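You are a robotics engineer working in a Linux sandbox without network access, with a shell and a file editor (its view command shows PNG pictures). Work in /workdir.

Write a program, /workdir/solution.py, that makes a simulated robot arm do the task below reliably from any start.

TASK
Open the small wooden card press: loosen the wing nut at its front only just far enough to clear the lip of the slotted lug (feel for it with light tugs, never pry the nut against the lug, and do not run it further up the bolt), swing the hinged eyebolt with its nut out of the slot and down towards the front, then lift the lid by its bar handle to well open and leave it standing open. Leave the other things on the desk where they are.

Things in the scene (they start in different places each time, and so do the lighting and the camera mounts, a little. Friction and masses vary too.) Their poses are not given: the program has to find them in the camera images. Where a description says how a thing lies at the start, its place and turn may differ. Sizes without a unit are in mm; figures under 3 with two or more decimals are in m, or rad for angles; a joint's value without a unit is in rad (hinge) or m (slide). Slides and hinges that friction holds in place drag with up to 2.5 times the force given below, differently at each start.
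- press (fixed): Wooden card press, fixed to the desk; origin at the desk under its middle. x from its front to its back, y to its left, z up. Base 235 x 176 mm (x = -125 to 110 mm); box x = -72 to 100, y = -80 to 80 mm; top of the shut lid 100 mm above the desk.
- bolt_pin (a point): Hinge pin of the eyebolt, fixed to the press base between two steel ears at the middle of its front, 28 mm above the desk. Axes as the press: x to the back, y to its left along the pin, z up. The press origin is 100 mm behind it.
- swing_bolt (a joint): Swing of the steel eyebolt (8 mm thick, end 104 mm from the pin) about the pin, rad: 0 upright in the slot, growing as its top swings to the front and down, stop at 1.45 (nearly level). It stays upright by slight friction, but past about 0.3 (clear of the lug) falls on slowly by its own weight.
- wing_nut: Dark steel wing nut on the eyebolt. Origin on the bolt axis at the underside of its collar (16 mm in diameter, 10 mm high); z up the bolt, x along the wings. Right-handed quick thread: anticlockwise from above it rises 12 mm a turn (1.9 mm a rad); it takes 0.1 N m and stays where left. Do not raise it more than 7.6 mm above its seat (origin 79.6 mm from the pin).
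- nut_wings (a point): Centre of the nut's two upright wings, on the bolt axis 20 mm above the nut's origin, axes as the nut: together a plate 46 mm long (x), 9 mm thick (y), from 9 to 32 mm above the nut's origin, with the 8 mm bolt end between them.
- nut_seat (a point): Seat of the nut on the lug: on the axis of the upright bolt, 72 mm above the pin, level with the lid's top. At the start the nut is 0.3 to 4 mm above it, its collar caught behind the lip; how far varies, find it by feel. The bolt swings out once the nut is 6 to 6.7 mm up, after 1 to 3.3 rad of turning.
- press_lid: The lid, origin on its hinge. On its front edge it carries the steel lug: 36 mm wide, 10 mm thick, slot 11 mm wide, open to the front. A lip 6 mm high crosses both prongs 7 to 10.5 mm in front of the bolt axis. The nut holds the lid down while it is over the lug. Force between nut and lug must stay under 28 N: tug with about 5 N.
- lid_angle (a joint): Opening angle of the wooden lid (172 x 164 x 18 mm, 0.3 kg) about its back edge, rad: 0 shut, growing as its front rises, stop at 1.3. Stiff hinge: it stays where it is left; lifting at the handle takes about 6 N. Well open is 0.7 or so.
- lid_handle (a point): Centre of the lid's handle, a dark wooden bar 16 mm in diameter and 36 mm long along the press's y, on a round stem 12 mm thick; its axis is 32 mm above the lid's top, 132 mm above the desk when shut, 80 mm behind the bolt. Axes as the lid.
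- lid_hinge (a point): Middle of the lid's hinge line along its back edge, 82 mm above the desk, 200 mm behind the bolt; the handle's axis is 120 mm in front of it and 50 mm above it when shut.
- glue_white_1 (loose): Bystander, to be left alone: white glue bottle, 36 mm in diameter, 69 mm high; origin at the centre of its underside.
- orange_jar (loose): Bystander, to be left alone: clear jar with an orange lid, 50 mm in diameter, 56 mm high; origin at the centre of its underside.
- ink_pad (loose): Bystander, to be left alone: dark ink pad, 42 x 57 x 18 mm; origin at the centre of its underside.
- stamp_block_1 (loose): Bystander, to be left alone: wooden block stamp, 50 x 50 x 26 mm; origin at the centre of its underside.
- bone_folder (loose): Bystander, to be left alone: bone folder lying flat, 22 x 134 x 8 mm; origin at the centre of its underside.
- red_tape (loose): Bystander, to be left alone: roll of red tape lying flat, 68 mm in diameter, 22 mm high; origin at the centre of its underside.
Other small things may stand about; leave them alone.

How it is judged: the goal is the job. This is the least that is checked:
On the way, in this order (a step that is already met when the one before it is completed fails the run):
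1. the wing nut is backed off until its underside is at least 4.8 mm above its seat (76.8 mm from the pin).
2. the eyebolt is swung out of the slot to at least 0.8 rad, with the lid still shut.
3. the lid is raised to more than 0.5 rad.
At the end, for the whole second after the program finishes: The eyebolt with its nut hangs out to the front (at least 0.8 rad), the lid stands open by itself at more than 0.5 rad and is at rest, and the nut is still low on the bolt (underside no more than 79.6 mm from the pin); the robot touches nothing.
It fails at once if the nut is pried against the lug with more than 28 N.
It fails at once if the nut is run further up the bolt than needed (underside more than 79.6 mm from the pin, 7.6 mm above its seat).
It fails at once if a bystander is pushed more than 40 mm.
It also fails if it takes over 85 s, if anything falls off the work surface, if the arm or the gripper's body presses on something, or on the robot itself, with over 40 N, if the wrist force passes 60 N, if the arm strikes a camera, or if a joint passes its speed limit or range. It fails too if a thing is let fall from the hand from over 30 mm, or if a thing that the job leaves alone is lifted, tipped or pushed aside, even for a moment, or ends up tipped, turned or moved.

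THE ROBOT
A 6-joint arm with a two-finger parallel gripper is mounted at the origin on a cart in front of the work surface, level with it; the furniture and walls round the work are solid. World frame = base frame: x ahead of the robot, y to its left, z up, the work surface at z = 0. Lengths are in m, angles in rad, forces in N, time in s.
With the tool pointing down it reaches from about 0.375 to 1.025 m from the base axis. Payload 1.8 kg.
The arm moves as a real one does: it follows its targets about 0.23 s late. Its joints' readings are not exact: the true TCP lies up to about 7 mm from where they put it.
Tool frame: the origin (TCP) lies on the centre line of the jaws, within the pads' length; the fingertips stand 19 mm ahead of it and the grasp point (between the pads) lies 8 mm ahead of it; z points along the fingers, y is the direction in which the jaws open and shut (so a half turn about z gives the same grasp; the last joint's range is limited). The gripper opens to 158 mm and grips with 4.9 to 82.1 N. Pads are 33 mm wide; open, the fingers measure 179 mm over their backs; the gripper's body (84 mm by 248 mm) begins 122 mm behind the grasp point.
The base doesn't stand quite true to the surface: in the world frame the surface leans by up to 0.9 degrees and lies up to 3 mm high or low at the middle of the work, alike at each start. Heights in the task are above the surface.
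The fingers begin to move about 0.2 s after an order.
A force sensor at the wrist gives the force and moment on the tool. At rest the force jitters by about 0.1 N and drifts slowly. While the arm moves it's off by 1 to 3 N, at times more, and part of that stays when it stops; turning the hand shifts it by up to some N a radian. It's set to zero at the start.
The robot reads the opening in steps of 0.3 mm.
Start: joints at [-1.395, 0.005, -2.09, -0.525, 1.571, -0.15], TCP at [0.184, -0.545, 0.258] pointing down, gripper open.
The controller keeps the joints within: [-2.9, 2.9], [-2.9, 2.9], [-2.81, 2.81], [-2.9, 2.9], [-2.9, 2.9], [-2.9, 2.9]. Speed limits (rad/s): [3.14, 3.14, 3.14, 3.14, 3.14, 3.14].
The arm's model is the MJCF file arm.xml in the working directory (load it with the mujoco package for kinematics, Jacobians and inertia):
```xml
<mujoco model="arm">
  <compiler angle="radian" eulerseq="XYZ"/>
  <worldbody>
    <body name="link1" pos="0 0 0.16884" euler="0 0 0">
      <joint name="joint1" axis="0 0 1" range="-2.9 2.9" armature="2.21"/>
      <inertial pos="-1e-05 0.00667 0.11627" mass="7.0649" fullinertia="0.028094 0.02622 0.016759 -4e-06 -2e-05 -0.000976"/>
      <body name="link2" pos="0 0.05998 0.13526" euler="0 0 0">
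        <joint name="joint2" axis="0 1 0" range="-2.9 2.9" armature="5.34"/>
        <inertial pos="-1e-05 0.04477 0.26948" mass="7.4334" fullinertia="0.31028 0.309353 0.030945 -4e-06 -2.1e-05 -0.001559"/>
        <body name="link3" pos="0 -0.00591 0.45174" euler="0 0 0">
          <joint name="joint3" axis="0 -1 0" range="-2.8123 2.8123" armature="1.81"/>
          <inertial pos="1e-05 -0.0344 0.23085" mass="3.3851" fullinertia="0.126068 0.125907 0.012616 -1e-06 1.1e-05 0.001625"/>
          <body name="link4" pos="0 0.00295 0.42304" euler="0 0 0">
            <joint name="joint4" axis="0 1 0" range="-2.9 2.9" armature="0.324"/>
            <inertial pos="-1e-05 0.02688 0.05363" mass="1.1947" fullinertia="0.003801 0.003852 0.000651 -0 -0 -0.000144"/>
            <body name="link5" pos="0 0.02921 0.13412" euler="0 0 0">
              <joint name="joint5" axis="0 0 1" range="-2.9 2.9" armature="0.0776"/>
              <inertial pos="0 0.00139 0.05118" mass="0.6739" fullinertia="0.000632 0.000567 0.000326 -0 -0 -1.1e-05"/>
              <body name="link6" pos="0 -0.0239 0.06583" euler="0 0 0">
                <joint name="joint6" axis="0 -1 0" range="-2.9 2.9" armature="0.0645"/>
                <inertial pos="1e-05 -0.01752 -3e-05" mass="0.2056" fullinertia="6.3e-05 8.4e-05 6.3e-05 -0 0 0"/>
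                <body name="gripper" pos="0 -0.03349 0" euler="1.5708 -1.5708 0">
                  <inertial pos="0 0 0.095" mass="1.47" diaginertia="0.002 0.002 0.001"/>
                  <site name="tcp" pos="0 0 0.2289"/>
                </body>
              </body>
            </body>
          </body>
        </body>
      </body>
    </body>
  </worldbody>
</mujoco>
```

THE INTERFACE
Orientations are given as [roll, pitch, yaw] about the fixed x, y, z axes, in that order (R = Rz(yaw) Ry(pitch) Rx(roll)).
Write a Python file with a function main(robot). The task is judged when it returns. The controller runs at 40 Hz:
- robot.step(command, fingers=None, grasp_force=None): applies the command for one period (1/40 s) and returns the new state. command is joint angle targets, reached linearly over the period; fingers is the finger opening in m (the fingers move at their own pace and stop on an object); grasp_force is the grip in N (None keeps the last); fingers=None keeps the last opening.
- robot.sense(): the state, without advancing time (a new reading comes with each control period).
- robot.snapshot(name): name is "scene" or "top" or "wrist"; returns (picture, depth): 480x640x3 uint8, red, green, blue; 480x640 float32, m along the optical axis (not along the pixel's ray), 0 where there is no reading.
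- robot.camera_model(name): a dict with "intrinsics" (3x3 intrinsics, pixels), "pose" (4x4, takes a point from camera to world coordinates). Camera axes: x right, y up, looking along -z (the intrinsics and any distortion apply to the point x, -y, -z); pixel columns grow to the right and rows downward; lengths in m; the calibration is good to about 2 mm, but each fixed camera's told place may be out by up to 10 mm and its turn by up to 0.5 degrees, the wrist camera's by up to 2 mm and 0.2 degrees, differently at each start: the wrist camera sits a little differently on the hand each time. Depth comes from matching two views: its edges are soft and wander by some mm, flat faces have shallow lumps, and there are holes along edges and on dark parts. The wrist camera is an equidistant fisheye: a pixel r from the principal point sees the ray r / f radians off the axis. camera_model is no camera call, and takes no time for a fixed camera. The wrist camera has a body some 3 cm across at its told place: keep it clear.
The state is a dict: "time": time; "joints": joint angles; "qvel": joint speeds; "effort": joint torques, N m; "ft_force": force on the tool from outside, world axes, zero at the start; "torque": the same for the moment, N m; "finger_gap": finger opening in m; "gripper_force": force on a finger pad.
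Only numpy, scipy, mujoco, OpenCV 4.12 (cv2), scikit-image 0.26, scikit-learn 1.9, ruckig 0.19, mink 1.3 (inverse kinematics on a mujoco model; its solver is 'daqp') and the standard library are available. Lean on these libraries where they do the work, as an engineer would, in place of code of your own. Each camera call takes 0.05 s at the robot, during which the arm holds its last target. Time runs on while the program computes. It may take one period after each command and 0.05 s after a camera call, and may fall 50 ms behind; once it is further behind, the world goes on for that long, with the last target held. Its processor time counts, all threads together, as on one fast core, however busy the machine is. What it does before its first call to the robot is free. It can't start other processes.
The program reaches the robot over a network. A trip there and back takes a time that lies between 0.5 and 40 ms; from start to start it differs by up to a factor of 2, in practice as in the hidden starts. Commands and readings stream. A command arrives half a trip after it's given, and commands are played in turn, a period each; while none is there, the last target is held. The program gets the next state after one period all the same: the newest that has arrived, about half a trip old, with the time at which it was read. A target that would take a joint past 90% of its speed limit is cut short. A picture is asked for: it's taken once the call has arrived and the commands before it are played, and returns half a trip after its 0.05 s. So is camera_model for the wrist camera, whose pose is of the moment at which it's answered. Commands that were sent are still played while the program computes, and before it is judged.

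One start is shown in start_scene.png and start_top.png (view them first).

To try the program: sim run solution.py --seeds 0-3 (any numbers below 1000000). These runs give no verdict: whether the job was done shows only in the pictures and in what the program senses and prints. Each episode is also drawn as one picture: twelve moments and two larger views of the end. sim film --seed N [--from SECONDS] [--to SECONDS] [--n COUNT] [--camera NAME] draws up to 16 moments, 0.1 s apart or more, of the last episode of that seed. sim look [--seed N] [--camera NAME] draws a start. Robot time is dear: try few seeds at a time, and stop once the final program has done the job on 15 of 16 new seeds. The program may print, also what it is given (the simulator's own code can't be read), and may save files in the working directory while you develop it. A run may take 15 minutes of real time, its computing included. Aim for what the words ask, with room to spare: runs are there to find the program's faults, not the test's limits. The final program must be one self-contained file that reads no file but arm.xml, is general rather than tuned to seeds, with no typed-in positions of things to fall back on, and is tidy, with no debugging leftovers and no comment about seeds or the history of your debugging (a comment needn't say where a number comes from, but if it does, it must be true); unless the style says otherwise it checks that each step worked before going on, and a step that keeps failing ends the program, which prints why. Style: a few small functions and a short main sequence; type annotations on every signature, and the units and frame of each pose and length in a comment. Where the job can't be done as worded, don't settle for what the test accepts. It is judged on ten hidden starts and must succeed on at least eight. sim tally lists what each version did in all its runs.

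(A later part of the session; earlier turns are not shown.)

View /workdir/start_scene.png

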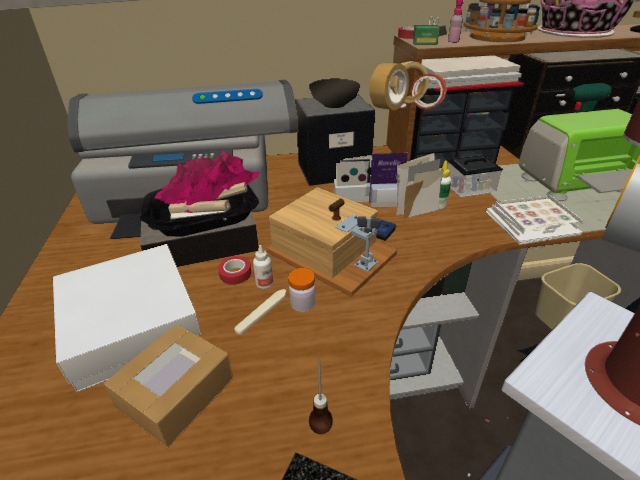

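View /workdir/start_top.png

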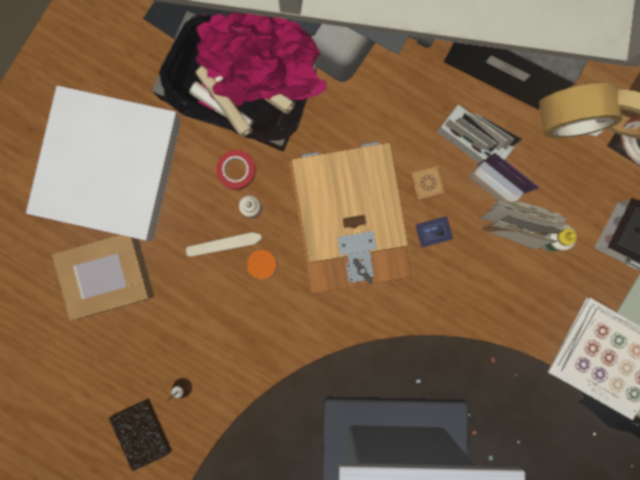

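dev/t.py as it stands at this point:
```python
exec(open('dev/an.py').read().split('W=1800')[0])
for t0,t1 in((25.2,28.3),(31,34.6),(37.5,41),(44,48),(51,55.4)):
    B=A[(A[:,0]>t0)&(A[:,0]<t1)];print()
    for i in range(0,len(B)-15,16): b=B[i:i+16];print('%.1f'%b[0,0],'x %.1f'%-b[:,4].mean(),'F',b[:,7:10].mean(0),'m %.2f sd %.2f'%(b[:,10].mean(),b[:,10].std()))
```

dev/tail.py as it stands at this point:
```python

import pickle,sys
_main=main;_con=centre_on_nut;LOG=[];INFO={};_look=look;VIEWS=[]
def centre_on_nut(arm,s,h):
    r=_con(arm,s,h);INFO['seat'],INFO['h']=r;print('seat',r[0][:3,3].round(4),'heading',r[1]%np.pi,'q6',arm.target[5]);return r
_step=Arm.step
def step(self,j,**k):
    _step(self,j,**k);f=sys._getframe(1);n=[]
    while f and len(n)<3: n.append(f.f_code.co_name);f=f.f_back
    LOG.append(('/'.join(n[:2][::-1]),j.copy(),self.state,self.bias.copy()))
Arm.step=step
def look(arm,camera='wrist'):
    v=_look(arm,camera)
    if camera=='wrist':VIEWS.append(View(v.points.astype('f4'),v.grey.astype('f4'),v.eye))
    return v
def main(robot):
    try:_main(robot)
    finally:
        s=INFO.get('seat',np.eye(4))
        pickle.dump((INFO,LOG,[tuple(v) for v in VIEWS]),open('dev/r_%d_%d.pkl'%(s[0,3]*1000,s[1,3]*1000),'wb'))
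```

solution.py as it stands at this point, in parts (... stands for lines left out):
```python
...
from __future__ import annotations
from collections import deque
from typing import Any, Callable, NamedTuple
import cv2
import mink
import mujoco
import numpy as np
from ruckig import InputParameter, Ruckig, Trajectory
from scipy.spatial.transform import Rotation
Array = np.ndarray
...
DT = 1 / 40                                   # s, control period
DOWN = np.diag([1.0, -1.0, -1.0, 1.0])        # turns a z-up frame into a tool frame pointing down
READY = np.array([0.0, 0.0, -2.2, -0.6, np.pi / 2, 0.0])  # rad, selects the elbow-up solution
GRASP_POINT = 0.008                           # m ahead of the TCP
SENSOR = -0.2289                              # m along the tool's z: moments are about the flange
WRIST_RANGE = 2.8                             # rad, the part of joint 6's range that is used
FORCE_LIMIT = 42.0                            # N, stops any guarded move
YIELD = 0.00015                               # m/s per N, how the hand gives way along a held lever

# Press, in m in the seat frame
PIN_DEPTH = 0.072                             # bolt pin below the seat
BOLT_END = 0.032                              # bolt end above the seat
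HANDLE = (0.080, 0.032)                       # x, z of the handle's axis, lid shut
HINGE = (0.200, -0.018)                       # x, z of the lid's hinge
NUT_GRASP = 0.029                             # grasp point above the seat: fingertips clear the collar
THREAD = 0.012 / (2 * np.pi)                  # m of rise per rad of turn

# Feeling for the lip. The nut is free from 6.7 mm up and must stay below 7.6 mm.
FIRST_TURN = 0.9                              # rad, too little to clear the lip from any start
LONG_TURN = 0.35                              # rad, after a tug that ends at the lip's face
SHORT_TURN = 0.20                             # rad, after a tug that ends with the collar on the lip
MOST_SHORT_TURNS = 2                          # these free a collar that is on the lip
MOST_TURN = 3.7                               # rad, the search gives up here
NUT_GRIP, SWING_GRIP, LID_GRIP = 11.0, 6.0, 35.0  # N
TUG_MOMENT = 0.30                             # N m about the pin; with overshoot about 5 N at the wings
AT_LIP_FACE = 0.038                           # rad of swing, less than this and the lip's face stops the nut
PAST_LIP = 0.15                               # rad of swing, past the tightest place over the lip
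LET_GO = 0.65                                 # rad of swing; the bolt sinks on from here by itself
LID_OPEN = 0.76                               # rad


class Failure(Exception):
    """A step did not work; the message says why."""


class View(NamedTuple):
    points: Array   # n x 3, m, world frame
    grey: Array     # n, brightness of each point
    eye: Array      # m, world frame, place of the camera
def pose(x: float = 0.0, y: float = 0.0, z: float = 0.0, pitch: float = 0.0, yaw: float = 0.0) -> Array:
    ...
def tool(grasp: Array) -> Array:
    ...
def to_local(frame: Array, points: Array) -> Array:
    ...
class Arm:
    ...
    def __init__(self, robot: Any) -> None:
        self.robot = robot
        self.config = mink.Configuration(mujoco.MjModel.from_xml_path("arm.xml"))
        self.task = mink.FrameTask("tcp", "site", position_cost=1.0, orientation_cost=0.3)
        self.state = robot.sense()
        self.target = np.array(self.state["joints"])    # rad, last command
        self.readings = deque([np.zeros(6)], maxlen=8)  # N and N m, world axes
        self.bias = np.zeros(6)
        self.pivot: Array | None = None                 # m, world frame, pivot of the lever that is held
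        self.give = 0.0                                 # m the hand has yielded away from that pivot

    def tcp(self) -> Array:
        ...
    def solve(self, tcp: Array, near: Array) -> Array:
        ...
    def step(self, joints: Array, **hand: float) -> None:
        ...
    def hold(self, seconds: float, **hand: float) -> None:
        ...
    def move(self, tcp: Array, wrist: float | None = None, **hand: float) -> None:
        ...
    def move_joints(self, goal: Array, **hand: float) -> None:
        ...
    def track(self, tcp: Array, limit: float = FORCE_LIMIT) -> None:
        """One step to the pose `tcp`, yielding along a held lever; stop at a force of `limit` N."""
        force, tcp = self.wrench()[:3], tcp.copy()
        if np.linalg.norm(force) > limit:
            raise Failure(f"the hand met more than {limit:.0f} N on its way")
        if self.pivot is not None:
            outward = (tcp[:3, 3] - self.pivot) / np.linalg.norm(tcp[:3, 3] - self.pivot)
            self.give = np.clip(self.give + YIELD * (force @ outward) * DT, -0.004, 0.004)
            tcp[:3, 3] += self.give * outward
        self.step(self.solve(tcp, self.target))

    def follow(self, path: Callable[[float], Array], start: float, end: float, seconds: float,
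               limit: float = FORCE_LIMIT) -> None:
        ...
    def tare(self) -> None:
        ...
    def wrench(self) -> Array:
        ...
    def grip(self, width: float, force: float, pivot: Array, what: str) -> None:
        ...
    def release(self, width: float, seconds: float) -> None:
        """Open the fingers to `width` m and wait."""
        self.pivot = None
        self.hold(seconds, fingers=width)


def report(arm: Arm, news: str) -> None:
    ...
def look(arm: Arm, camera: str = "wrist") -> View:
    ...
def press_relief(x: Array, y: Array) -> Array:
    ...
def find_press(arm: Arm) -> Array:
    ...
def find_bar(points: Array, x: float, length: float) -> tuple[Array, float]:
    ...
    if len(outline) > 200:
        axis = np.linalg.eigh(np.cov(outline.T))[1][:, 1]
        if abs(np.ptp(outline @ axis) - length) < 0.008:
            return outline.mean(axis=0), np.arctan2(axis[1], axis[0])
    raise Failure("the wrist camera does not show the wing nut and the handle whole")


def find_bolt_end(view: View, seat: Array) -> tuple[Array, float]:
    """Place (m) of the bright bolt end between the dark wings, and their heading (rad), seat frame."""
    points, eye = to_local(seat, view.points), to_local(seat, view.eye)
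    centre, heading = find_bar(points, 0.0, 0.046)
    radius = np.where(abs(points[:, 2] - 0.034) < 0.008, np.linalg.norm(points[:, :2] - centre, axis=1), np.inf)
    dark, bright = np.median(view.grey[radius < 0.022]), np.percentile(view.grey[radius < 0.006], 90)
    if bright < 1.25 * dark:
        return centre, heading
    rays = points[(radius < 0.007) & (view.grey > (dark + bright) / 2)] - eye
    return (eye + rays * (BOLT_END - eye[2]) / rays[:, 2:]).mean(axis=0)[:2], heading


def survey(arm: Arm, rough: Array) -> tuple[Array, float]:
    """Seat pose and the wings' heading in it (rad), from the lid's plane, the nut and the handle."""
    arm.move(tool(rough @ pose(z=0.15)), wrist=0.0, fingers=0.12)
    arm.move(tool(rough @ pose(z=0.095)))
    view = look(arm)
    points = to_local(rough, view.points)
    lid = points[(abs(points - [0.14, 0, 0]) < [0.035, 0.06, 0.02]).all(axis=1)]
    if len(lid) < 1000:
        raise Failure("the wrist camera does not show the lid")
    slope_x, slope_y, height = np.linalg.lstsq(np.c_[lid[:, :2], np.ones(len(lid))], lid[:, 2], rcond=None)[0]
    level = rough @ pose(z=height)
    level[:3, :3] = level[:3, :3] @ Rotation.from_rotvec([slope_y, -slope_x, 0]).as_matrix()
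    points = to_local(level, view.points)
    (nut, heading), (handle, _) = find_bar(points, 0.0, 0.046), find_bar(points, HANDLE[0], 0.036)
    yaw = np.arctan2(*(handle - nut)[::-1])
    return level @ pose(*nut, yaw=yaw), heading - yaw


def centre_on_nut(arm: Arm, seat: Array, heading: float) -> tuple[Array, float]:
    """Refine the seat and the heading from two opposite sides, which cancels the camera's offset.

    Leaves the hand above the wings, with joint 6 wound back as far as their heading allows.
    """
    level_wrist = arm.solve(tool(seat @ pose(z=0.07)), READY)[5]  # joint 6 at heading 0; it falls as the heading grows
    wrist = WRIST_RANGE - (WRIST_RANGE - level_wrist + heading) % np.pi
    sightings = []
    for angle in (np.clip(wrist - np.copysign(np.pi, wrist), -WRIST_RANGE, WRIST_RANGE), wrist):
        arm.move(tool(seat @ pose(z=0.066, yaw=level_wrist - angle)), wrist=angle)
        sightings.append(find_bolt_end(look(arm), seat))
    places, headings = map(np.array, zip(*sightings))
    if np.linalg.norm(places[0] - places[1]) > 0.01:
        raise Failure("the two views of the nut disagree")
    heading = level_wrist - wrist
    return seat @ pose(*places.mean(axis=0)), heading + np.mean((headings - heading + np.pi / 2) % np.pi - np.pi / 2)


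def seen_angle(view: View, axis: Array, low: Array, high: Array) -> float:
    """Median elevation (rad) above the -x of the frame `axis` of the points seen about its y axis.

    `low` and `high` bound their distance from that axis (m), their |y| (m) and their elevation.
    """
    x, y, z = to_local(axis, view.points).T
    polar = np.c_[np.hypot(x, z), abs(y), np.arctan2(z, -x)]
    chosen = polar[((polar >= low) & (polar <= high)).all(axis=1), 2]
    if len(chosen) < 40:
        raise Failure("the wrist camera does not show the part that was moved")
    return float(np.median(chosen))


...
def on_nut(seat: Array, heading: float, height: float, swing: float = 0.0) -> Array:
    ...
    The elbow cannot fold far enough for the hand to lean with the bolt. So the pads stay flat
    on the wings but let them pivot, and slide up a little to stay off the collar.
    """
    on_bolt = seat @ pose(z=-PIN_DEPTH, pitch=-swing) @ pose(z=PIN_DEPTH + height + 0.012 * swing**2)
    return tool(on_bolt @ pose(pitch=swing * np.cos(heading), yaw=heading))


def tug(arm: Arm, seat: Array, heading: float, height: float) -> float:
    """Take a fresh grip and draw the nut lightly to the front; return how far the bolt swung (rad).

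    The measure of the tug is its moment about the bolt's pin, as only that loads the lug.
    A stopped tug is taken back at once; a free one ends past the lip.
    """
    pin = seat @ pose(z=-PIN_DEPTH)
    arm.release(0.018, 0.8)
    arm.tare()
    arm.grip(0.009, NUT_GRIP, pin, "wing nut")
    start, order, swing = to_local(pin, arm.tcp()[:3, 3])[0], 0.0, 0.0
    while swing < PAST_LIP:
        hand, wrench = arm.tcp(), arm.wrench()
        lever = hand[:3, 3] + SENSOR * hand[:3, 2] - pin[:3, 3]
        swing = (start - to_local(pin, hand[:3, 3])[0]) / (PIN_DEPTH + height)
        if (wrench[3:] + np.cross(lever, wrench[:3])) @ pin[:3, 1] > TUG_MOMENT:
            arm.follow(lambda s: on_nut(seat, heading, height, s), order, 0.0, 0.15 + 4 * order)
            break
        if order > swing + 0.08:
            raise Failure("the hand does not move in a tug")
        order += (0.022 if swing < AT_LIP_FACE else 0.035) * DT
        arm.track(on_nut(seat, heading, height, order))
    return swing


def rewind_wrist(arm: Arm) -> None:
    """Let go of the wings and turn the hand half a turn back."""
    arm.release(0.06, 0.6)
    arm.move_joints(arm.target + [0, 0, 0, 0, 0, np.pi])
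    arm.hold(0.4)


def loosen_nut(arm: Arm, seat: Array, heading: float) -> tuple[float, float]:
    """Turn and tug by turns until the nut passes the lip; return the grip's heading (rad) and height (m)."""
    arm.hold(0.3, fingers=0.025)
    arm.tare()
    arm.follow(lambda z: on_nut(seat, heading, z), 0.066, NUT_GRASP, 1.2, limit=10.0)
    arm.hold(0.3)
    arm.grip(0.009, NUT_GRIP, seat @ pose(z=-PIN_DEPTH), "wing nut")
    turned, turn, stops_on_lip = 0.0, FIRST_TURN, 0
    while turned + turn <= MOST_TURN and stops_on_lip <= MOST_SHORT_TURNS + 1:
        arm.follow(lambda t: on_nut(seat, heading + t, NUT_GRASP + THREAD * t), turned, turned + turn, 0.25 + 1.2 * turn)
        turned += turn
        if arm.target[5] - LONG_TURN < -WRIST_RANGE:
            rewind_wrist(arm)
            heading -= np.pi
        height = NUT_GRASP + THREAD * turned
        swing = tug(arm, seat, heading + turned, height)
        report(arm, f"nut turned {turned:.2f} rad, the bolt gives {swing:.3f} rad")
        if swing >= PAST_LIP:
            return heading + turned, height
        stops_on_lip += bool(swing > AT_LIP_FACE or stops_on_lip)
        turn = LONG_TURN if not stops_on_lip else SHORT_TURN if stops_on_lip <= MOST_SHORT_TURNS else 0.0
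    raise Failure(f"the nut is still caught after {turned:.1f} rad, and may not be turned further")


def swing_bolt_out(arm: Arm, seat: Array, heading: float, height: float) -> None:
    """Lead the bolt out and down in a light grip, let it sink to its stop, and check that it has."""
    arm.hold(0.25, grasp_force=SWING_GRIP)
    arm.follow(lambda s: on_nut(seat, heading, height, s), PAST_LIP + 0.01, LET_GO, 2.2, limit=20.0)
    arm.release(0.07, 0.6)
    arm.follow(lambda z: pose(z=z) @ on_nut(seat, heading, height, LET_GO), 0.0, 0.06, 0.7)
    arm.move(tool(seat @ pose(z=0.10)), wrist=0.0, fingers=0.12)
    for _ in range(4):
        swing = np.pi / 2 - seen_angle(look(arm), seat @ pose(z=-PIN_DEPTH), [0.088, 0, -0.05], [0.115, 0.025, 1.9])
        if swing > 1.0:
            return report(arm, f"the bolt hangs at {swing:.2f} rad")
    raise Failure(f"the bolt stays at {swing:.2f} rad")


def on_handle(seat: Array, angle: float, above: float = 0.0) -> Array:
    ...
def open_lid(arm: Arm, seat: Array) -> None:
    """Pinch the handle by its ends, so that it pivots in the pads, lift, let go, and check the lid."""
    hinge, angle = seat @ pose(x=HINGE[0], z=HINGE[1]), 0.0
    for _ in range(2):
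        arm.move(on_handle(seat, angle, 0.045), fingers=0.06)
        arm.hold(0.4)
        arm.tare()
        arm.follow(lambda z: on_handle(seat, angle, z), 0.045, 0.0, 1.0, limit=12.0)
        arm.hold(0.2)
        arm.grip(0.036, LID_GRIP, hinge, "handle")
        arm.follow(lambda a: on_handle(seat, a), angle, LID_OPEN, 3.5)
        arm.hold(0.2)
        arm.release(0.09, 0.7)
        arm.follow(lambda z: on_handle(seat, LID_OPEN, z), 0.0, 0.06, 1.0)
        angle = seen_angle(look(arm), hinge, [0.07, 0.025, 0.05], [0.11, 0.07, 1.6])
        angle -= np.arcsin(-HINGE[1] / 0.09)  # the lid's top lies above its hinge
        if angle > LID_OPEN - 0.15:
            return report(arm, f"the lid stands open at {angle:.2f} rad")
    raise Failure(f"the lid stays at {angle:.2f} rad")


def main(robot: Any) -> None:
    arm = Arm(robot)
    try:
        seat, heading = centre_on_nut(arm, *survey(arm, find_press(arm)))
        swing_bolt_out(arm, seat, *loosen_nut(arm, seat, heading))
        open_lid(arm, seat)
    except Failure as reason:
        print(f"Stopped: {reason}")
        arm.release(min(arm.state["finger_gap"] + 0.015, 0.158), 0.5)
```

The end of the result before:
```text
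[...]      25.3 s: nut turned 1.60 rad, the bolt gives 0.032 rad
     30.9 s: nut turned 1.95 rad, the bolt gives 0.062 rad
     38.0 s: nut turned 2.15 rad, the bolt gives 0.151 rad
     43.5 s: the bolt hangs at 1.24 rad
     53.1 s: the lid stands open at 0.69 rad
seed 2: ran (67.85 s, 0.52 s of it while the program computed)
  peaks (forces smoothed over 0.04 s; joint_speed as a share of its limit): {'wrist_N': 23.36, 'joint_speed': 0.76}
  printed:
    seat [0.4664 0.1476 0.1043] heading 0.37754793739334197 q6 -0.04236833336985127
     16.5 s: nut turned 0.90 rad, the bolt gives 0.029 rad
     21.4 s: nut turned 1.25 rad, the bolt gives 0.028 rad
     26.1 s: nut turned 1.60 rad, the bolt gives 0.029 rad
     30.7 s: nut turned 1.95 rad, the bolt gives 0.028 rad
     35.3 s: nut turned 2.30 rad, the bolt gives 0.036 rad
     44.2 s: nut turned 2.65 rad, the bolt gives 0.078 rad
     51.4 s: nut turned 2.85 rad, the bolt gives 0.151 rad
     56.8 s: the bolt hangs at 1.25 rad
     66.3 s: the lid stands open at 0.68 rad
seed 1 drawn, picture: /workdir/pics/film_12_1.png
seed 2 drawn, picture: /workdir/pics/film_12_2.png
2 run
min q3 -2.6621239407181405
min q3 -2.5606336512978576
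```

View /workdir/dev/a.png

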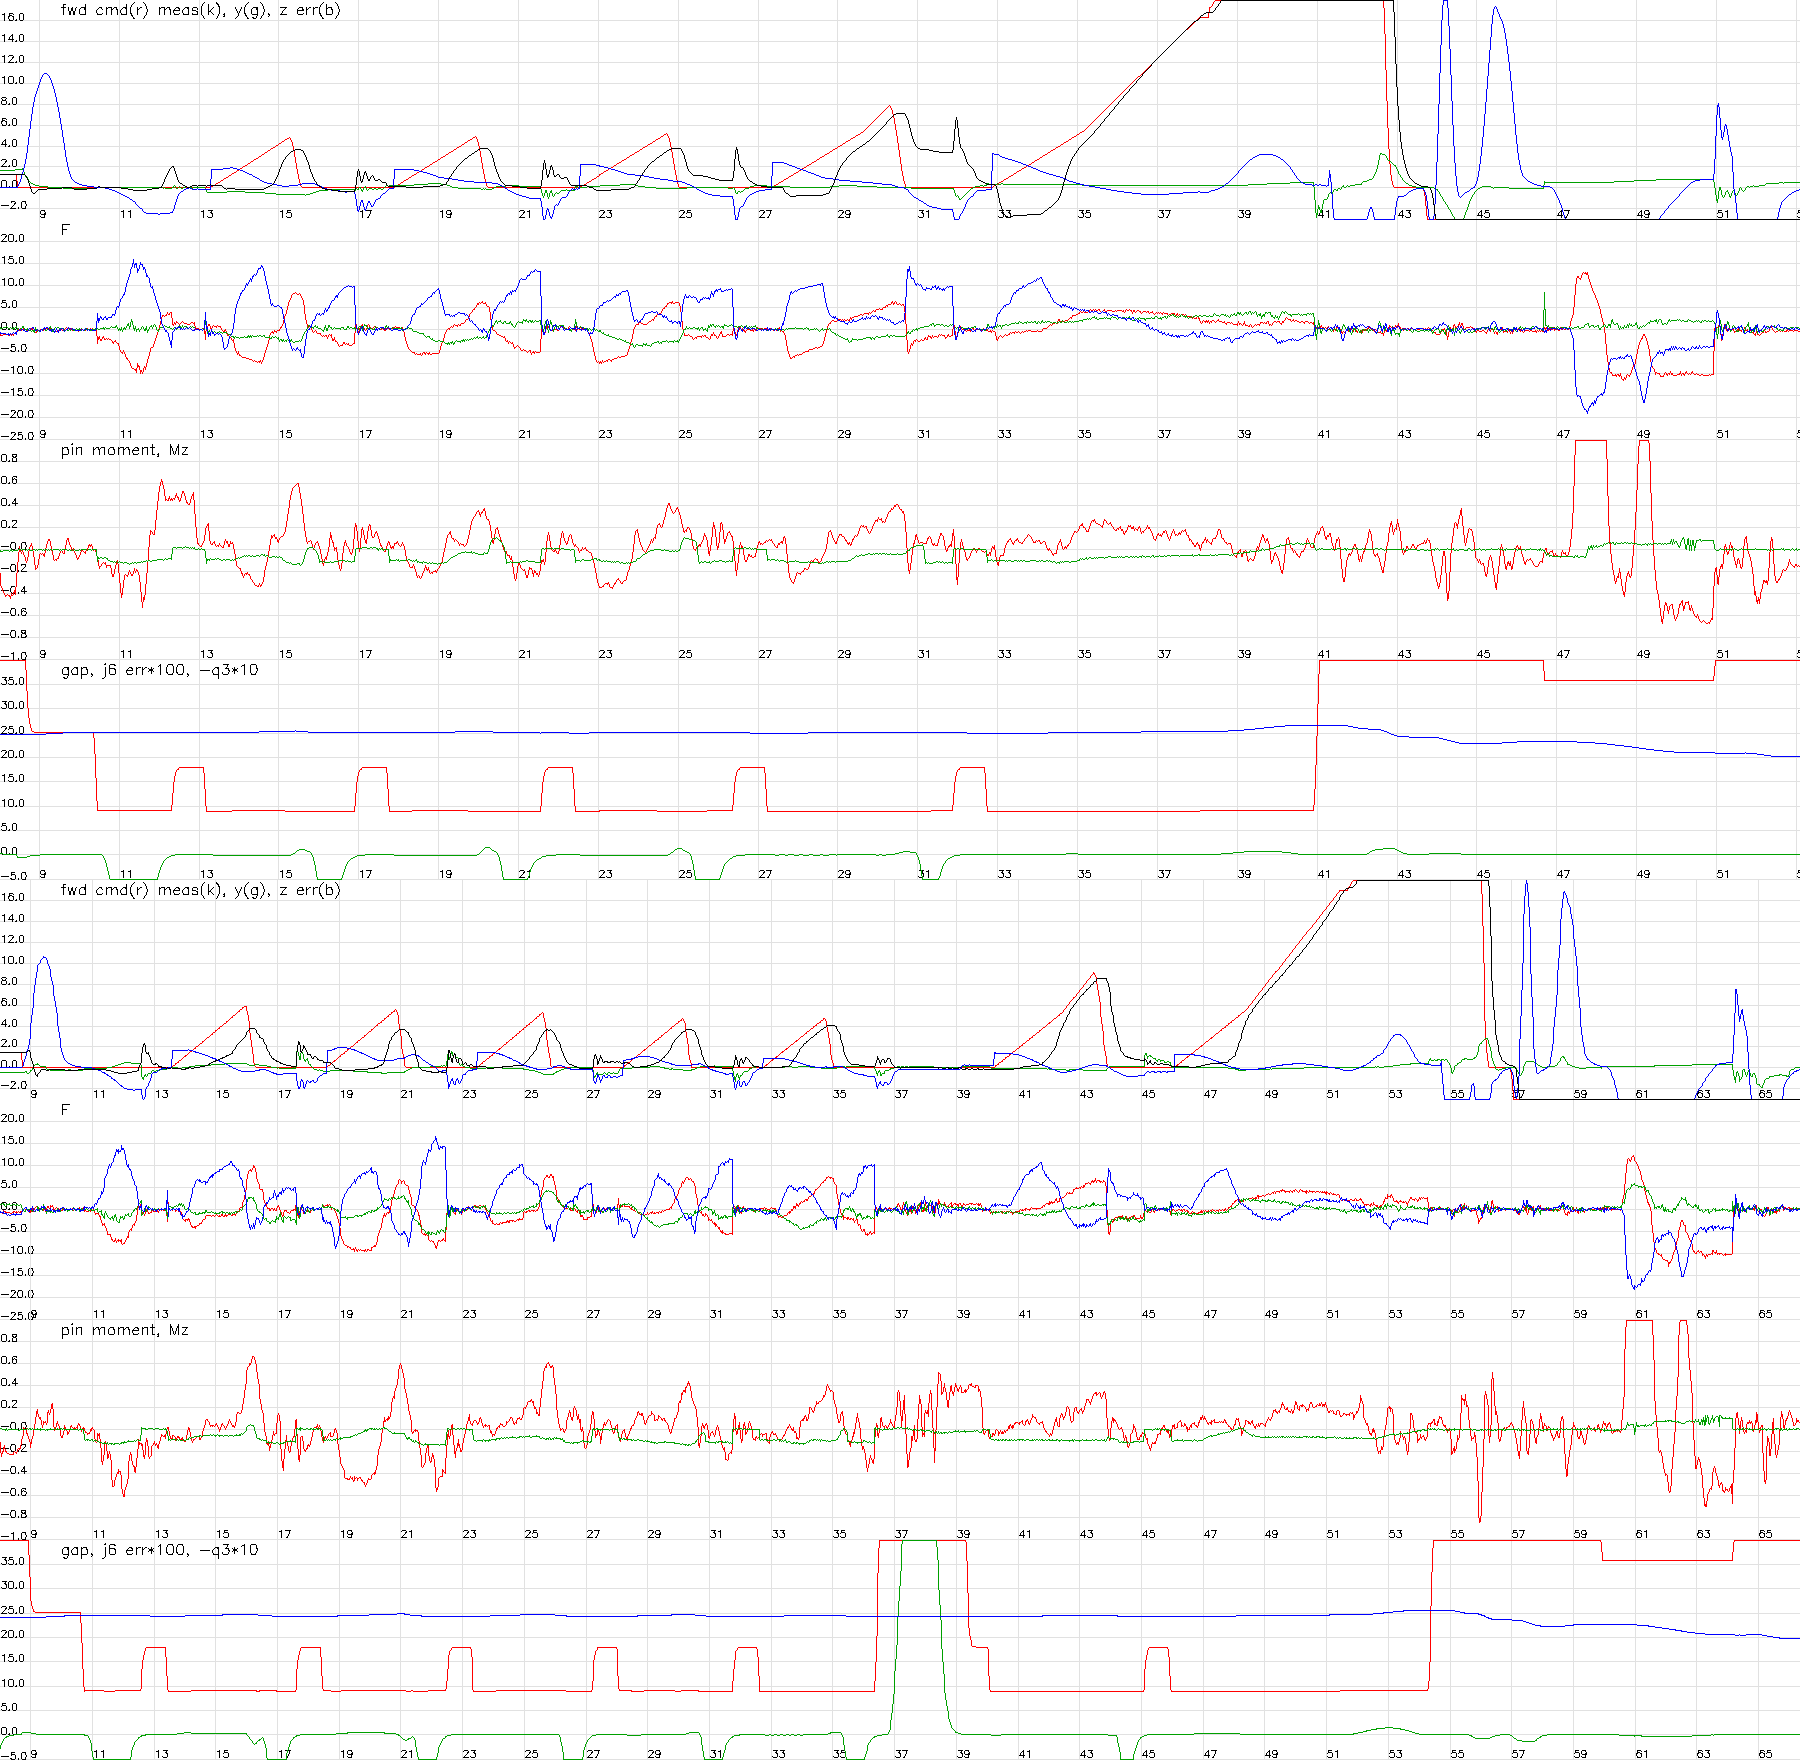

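```bash
cd /workdir; cat > dev/t.py <<'E'
import sys,pickle,glob;sys.path.insert(0,'.')
from solution import *
np.set_printoptions(precision=1,suppress=True,linewidth=220,floatmode='fixed')
ims=[]
for f in sorted(glob.glob('dev/r_*.pkl')):
    INFO,LOG,V=pickle.load(open(f,'rb'));seat=INFO['seat'];h=INFO['h']%np.pi
    print(f,'heading',h,'-> mm',h*THREAD*1000)
    for v in V[:3]:
        v=View(*v);c,_=find_bolt_end(v,seat);P=to_local(seat@pose(*c,yaw=h),v.points)*1000
        k=(abs(P[:,1])<1.5)&(P[:,2]>20)&(P[:,2]<45)
        print(np.array([np.median(P[k&(abs(P[:,0]-x)<1),2]) if (k&(abs(P[:,0]-x)<1)).any() else 0 for x in range(-22,23,2)]))
    v=View(*V[-2]);pin=seat@pose(z=-PIN_DEPTH);P=to_local(pin,v.points)*1000
    k=(abs(P[:,1])<30)&(P[:,0]<-20)&(P[:,0]>-130)&(P[:,2]>-20)
    im=np.zeros((480,880,3),np.uint8)
    for p in P[k]: cv2.circle(im,(int((p[0]+130)*8),int((p[1]+30)*8)),3,[int(t) for t in cv2.applyColorMap(np.uint8([[np.clip((p[2]+20)/80*255,0,255)]]),cv2.COLORMAP_TURBO)[0,0]],-1)
    ims.append(im)
    v=View(*V[-1]);P=to_local(seat@pose(x=HINGE[0],z=HINGE[1]),v.points)
    r=np.hypot(P[:,0],P[:,2]);k=(r>.04)&(r<.15)&(abs(P[:,1])>.035)&(abs(P[:,1])<.07)&(P[:,0]<0)&(abs(np.arctan2(P[:,2],-P[:,0])-.95)<.3)
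    print('lid slope',np.arctan(-np.polyfit(P[k,0],P[k,2],1)[0]))
cv2.imwrite('dev/a.png',np.hstack(ims))
E
python3 dev/t.py
```

View /workdir/dev/a.png

```text
dev/r_436_143.pkl heading 1.0797740374358695 -> mm 2.0622165057625423
[29.1 33.0 33.6 33.9 33.4 33.9 34.0 33.3 30.5 30.0 31.6 31.6 32.0 28.3 30.1 33.8 34.2 33.9 33.6 33.4 33.5 33.0 31.0]
[31.7 32.8 33.1 33.5 33.8 33.9 33.9 34.0 31.8 29.9 31.7 32.1 31.8 30.9 33.2 34.5 34.1 33.7 33.6 33.2 32.7 32.7 31.4]
[31.0 32.8 33.4 33.8 33.6 34.5 34.0 34.7 33.0 30.0 31.8 32.1 31.9 31.0 32.1 33.9 34.6 33.8 34.2 33.6 33.3 32.3 29.9]
lid slope 0.6987794986912481
dev/r_466_147.pkl heading 0.37754793739334197 -> mm 0.7210634458835977
[31.2 31.8 32.0 32.4 32.2 33.0 33.0 32.6 30.7 29.4 31.9 31.4 31.7 29.9 30.3 32.4 32.6 32.5 32.2 32.4 31.9 31.7 29.4]
[30.3 31.1 31.8 31.9 32.2 32.5 33.0 32.3 30.4 28.7 31.9 32.2 31.7 30.1 31.3 32.7 32.8 32.8 32.6 32.2 32.3 31.8 29.5]
[30.5 31.3 32.3 32.0 32.7 32.6 32.2 32.7 30.6 30.7 31.6 31.8 31.7 28.9 31.6 32.6 32.6 32.5 32.4 32.4 32.1 31.0 30.0]
lid slope 0.6922178496898121
```

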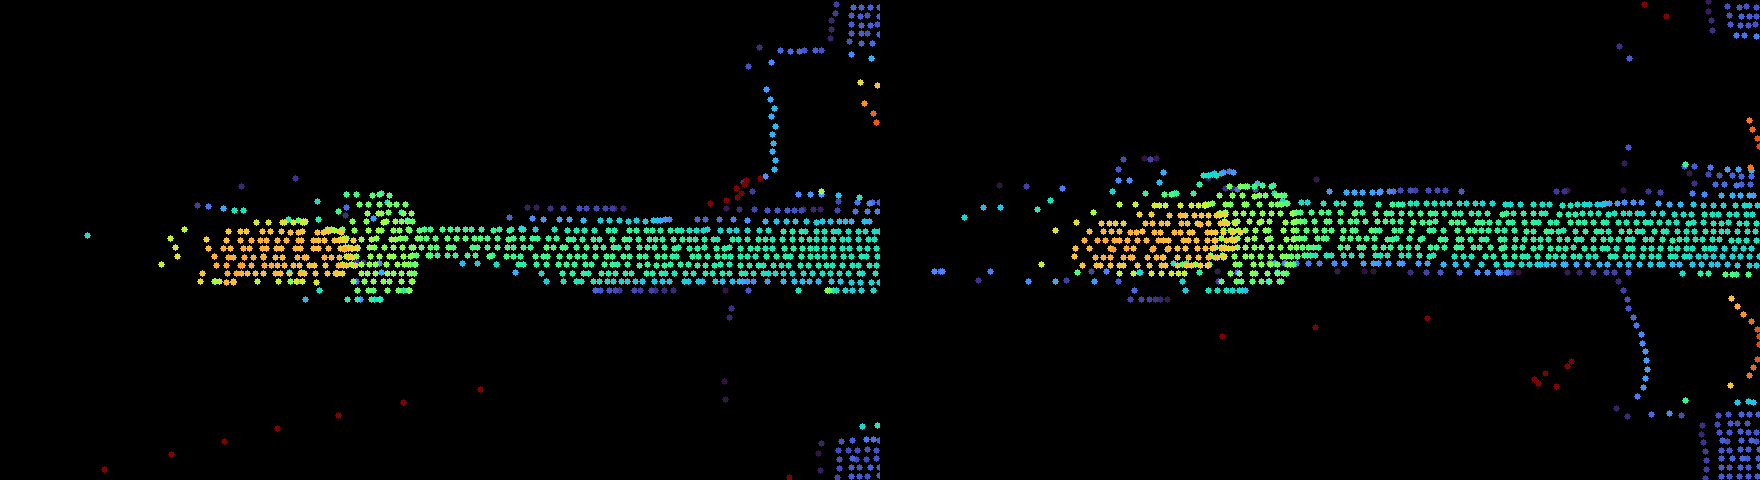

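```bash
cd /workdir; rm dev/r_*; cat > dev/ed.py <<'E'
s=open('solution.py').read()
def rep(a,b):
    global s
    assert s.count(a)==1,a
    s=s.replace(a,b)
def between(a,b,new):
    global s
    i=s.index(a);j=s.index(b,i);s=s[:i]+new+s[j:]
between('# Feeling for the lip','class Failure','''# Feeling for the lip. The nut is free from 6.7 mm up and must stay below 7.6 mm.
FIRST_TURN = 0.9                              # rad, too little to clear the lip from any start
LONG_TURN = 0.5                               # rad, after a tug that ends at the lip's face
SHORT_TURN = 0.3                              # rad, after a tug that ends with the collar on the lip
HIGHEST_NUT = 0.0070                          # m above the seat by the camera; never turned past this
TUG = 0.30                                    # N m about the pin; with overshoot about 5 N at the wings
TUG_ON_LIP = 0.20                             # N m; less, because a collar on the lip acts as a wedge
ON_LIP = 0.04                                 # rad of swing, more than the lip's face allows
PAST_LIP = 0.15                               # rad of swing, past the tightest place over the lip

LET_GO = 0.65                                 # rad of swing; the bolt sinks on from here by itself
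LID_OPEN = 0.80                               # rad; the lid ends a little short of the hand
TURN_GRIP, TUG_GRIP, SWING_GRIP, LID_GRIP = 12.0, 9.0, 6.0, 35.0  # N


''')
rep('''BOLT_END = 0.032                              # bolt end above the seat
''','''BOLT_END = 0.032                              # bolt end above the seat, as are the wings' tops of a seated nut
''')
rep('''        self.give = 0.0                                 # m the hand has yielded away from that pivot
''','''        self.give = 0.0                                 # m the hand has yielded away from that pivot
        self.aim = self.tcp()                           # pose last tracked, before yielding
''')
rep('''        force, tcp = self.wrench()[:3], tcp.copy()
''','''        self.aim, tcp, force = tcp, tcp.copy(), self.wrench()[:3]
''')
rep('''        """Open the fingers to `width` m and wait."""
        self.pivot = None
''','''        """Open the fingers to `width` m, stop yielding, and wait."""
        if self.pivot is not None:
            self.hold(0.1, fingers=width)
            self.pivot, self.target = None, self.solve(self.aim, self.target)
''')
between('def find_bolt_end','def survey','''def find_nut(view: View, seat: Array) -> Array:
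    """The nut in the seat frame: x, y of its bolt (m), its rise above the seat (m), its heading (rad)."""
    points, eye = to_local(seat, view.points), to_local(seat, view.eye)
    centre, heading = find_bar(points, 0.0, 0.046)
    high = abs(points[:, 2] - 0.034) < 0.008
    points, grey = points[high], view.grey[high]
    radius = np.linalg.norm(points[:, :2] - centre, axis=1)
    dark, bright = np.median(grey[radius < 0.022]), np.percentile(grey[radius < 0.006], 90)
    if bright > 1.25 * dark:  # the bright bolt end between the dark wings is sharper than the depth's edges
        rays = points[(radius < 0.007) & (grey > (dark + bright) / 2)] - eye
        centre = (eye + rays * (BOLT_END - eye[2]) / rays[:, 2:]).mean(axis=0)[:2]
    along, across, height = abs(to_local(pose(*centre, yaw=heading), points)).T
    ridge, bolt_end = (across < 0.002) & (abs(along - 0.011) < 0.004), np.hypot(along, across) < 0.0025
    if min(ridge.sum(), bolt_end.sum()) < 5:
        raise Failure("the wrist camera gives no depth on the nut")
    return np.r_[centre, np.median(height[ridge]) - np.median(height[bolt_end]), heading]


''')
rep('''heading: float) -> tuple[Array, float]:
    """Refine the seat and the heading from two opposite sides, which cancels the camera's offset.

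    Leaves''','''heading: float) -> tuple[Array, float, float]:
    """Seat pose, wings' heading (rad) and nut's rise (m), seen from two sides to cancel the camera's offset.

    Leaves''')
between('        sightings.append(','def seen_angle','''        sightings.append(find_nut(look(arm), seat))
    first, second = sightings
    if np.linalg.norm(first[:2] - second[:2]) > 0.01 or abs(np.sin(first[3] - second[3])) > 0.15:
        raise Failure("the two views of the nut disagree")
    x, y, rise, _ = (first + second) / 2
    heading = level_wrist - wrist
    heading += np.mean((np.array([first[3], second[3]]) - heading + np.pi / 2) % np.pi - np.pi / 2)
    report(arm, f"the nut is about {rise * 1000:.1f} mm up, wings at {heading % np.pi:.2f} rad")
    return seat @ pose(x, y), heading, rise


''')
rep('''height: float) -> float:
    """Take a fresh''','''height: float, limit_on_lip: float) -> float:
    """Take a fresh''')
rep('''its moment about the bolt's pin, as''','''its moment (N m) about the bolt's pin, as''')
rep('arm.release(0.018, 0.8)','arm.release(0.02, 0.8)')
rep('arm.grip(0.009, NUT_GRIP, pin,','arm.grip(0.009, TUG_GRIP, pin,')
rep('arm.grip(0.009, NUT_GRIP, seat','arm.grip(0.009, TURN_GRIP, seat')
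rep('''        if (wrench[3:] + np.cross(lever, wrench[:3])) @ pin[:3, 1] > TUG_MOMENT:
''','''        moment = (wrench[3:] + np.cross(lever, wrench[:3])) @ pin[:3, 1]
        if moment > (TUG if swing < ON_LIP else limit_on_lip):
''')
rep('swing < AT_LIP_FACE else 0.035','swing < ON_LIP else 0.035')
rep('heading: float) -> tuple[float, float]:','heading: float, rise: float) -> tuple[float, float]:')
between('    turned, turn, stops_on_lip','def swing_bolt_out','''    most = (HIGHEST_NUT - rise) / THREAD
    turned, turn, tugs_at_most = 0.0, FIRST_TURN, 0
    while tugs_at_most < 2:
        goal = min(turned + turn, most)
        arm.hold(0.05, grasp_force=TURN_GRIP)
        arm.follow(lambda t: on_nut(seat, heading + t, NUT_GRASP + THREAD * t), turned, goal, 0.25 + 1.2 * turn)
        turned, height = goal, NUT_GRASP + THREAD * goal
        tugs_at_most += turned == most
        if arm.target[5] - min(LONG_TURN, most - turned) < -WRIST_RANGE:
            rewind_wrist(arm)
            heading -= np.pi
        swing = tug(arm, seat, heading + turned, height, TUG if tugs_at_most else TUG_ON_LIP)
        report(arm, f"nut turned {turned:.2f} rad, the bolt gives {swing:.3f} rad")
        if swing >= PAST_LIP:
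            return heading + turned, height
        turn = LONG_TURN if swing < ON_LIP else SHORT_TURN
    raise Failure(f"the nut is still caught after {turned:.1f} rad, and may not be turned further")


''')
rep('''        swing = np.pi / 2 - seen_angle(look(arm), seat @ pose(z=-PIN_DEPTH), [0.088, 0, -0.05], [0.115, 0.025, 1.9])
''','''        shank = seen_angle(look(arm), seat @ pose(z=-PIN_DEPTH), (0.045, 0.075), (0.0, 0.01))
        swing = np.pi / 2 - shank + 0.004 / 0.06  # the shank's surface lies 4 mm above its axis
''')
rep('''        angle = seen_angle(look(arm), hinge, [0.07, 0.025, 0.05], [0.11, 0.07, 1.6])
        angle -= np.arcsin(-HINGE[1] / 0.09)  # the lid's top lies above its hinge
        if angle > LID_OPEN - 0.15:''','''        top = seen_angle(look(arm), hinge, (0.07, 0.11), (0.025, 0.07))
        angle = top - np.arcsin(-HINGE[1] / 0.09)  # the lid's top lies 18 mm above its hinge
        if angle > 0.6:''')
between('def seen_angle','    if len(chosen)','''def seen_angle(view: View, hinge: Array, radii: tuple[float, float], sideways: tuple[float, float]) -> float:
    """Median elevation (rad), above the front, of the points seen about the y axis of the pose `hinge`.

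    Counts points whose distance from that axis is within `radii` and whose |y| is within `sideways` (m).
    """
    x, y, z = to_local(hinge, view.points).T
    low, high = np.transpose([radii, sideways, (0.05, 1.8)])
    polar = np.c_[np.hypot(x, z), abs(y), np.arctan2(z, -x)]
    chosen = polar[((polar >= low) & (polar <= high)).all(axis=1), 2]
''')
rep('''        seat, heading = centre''','''        seat, heading, rise = centre''')
rep('loosen_nut(arm, seat, heading))','loosen_nut(arm, seat, heading, rise))')
open('solution.py','w').write(s)
E
python3 dev/ed.py; sed -i "s/INFO\['seat'\],INFO\['h'\]=r;/INFO['seat'],INFO['h']=r[:2];/" dev/tail.py
cat > dev/go.sh <<'E'
cd /workdir; rm -f dev/r_*; cat solution.py dev/tail.py > dev/d.py; sim run dev/d.py --seeds $1
for f in dev/r_*.pkl; do python3 dev/an.py $f; cp dev/a.png ${f%.pkl}.png; done; python3 -c "
import cv2,glob,numpy as np
cv2.imwrite('dev/a.png',np.vstack([cv2.imread(f)[:660] for f in sorted(glob.glob('dev/r_*.png'))]))"
E
bash dev/go.sh 3-5
```

View /workdir/dev/a.png

```text
seed 3: ran (53.16 s, 0.34 s of it while the program computed)
  peaks (forces smoothed over 0.04 s; joint_speed as a share of its limit): {'wrist_N': 22.08, 'joint_speed': 0.76}
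  printed:
      7.5 s: the nut is about 0.1 mm up, wings at 0.21 rad
    seat [0.4395 0.115  0.1057] heading 0.21362608509421932 q6 2.7509320382032825
     15.3 s: nut turned 0.90 rad, the bolt gives 0.023 rad
     19.9 s: nut turned 1.40 rad, the bolt gives 0.033 rad
     24.6 s: nut turned 1.90 rad, the bolt gives 0.031 rad
     29.6 s: nut turned 2.40 rad, the bolt gives 0.033 rad
     36.1 s: nut turned 2.90 rad, the bolt gives 0.063 rad
     43.9 s: nut turned 3.20 rad, the bolt gives 0.151 rad
    Stopped: the bolt stays at 0.12 rad
seed 4: ran (52.17 s, 0.37 s of it while the program computed)
  peaks (forces smoothed over 0.04 s; joint_speed as a share of its limit): {'wrist_N': 18.82, 'joint_speed': 0.76}
  printed:
      7.9 s: the nut is about 1.2 mm up, wings at 0.83 rad
    seat [0.494  0.1821 0.1042] heading 0.833168596908088 q6 2.721594111531945
     15.8 s: nut turned 0.90 rad, the bolt gives 0.030 rad
     20.7 s: nut turned 1.40 rad, the bolt gives 0.034 rad
     26.0 s: nut turned 1.90 rad, the bolt gives 0.037 rad
     32.8 s: nut turned 2.40 rad, the bolt gives 0.088 rad
     42.8 s: nut turned 2.70 rad, the bolt gives 0.151 rad
    Stopped: the bolt stays at 0.16 rad
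seed 5: ran (44.57 s, 0.32 s of it while the program computed)
  peaks (forces smoothed over 0.04 s; joint_speed as a share of its limit): {'wrist_N': 17.91, 'joint_speed': 0.76}
  printed:
      8.0 s: the nut is about 2.8 mm up, wings at 1.46 rad
    seat [0.4876 0.1302 0.1034] heading 1.455675016233135 q6 1.5564029573502645
     15.9 s: nut turned 0.90 rad, the bolt gives 0.027 rad
     21.8 s: nut turned 1.40 rad, the bolt gives 0.042 rad
     27.5 s: nut turned 1.70 rad, the bolt gives 0.045 rad
     35.3 s: nut turned 2.00 rad, the bolt gives 0.150 rad
    Stopped: the bolt stays at 0.13 rad
seed 3 drawn, picture: /workdir/pics/film_15_3.png
seed 4 drawn, picture: /workdir/pics/film_15_4.png
seed 5 drawn, picture: /workdir/pics/film_15_5.png
3 run
min q3 -2.709158549616671
min q3 -2.6055196408529246
min q3 -2.439184192542441
```

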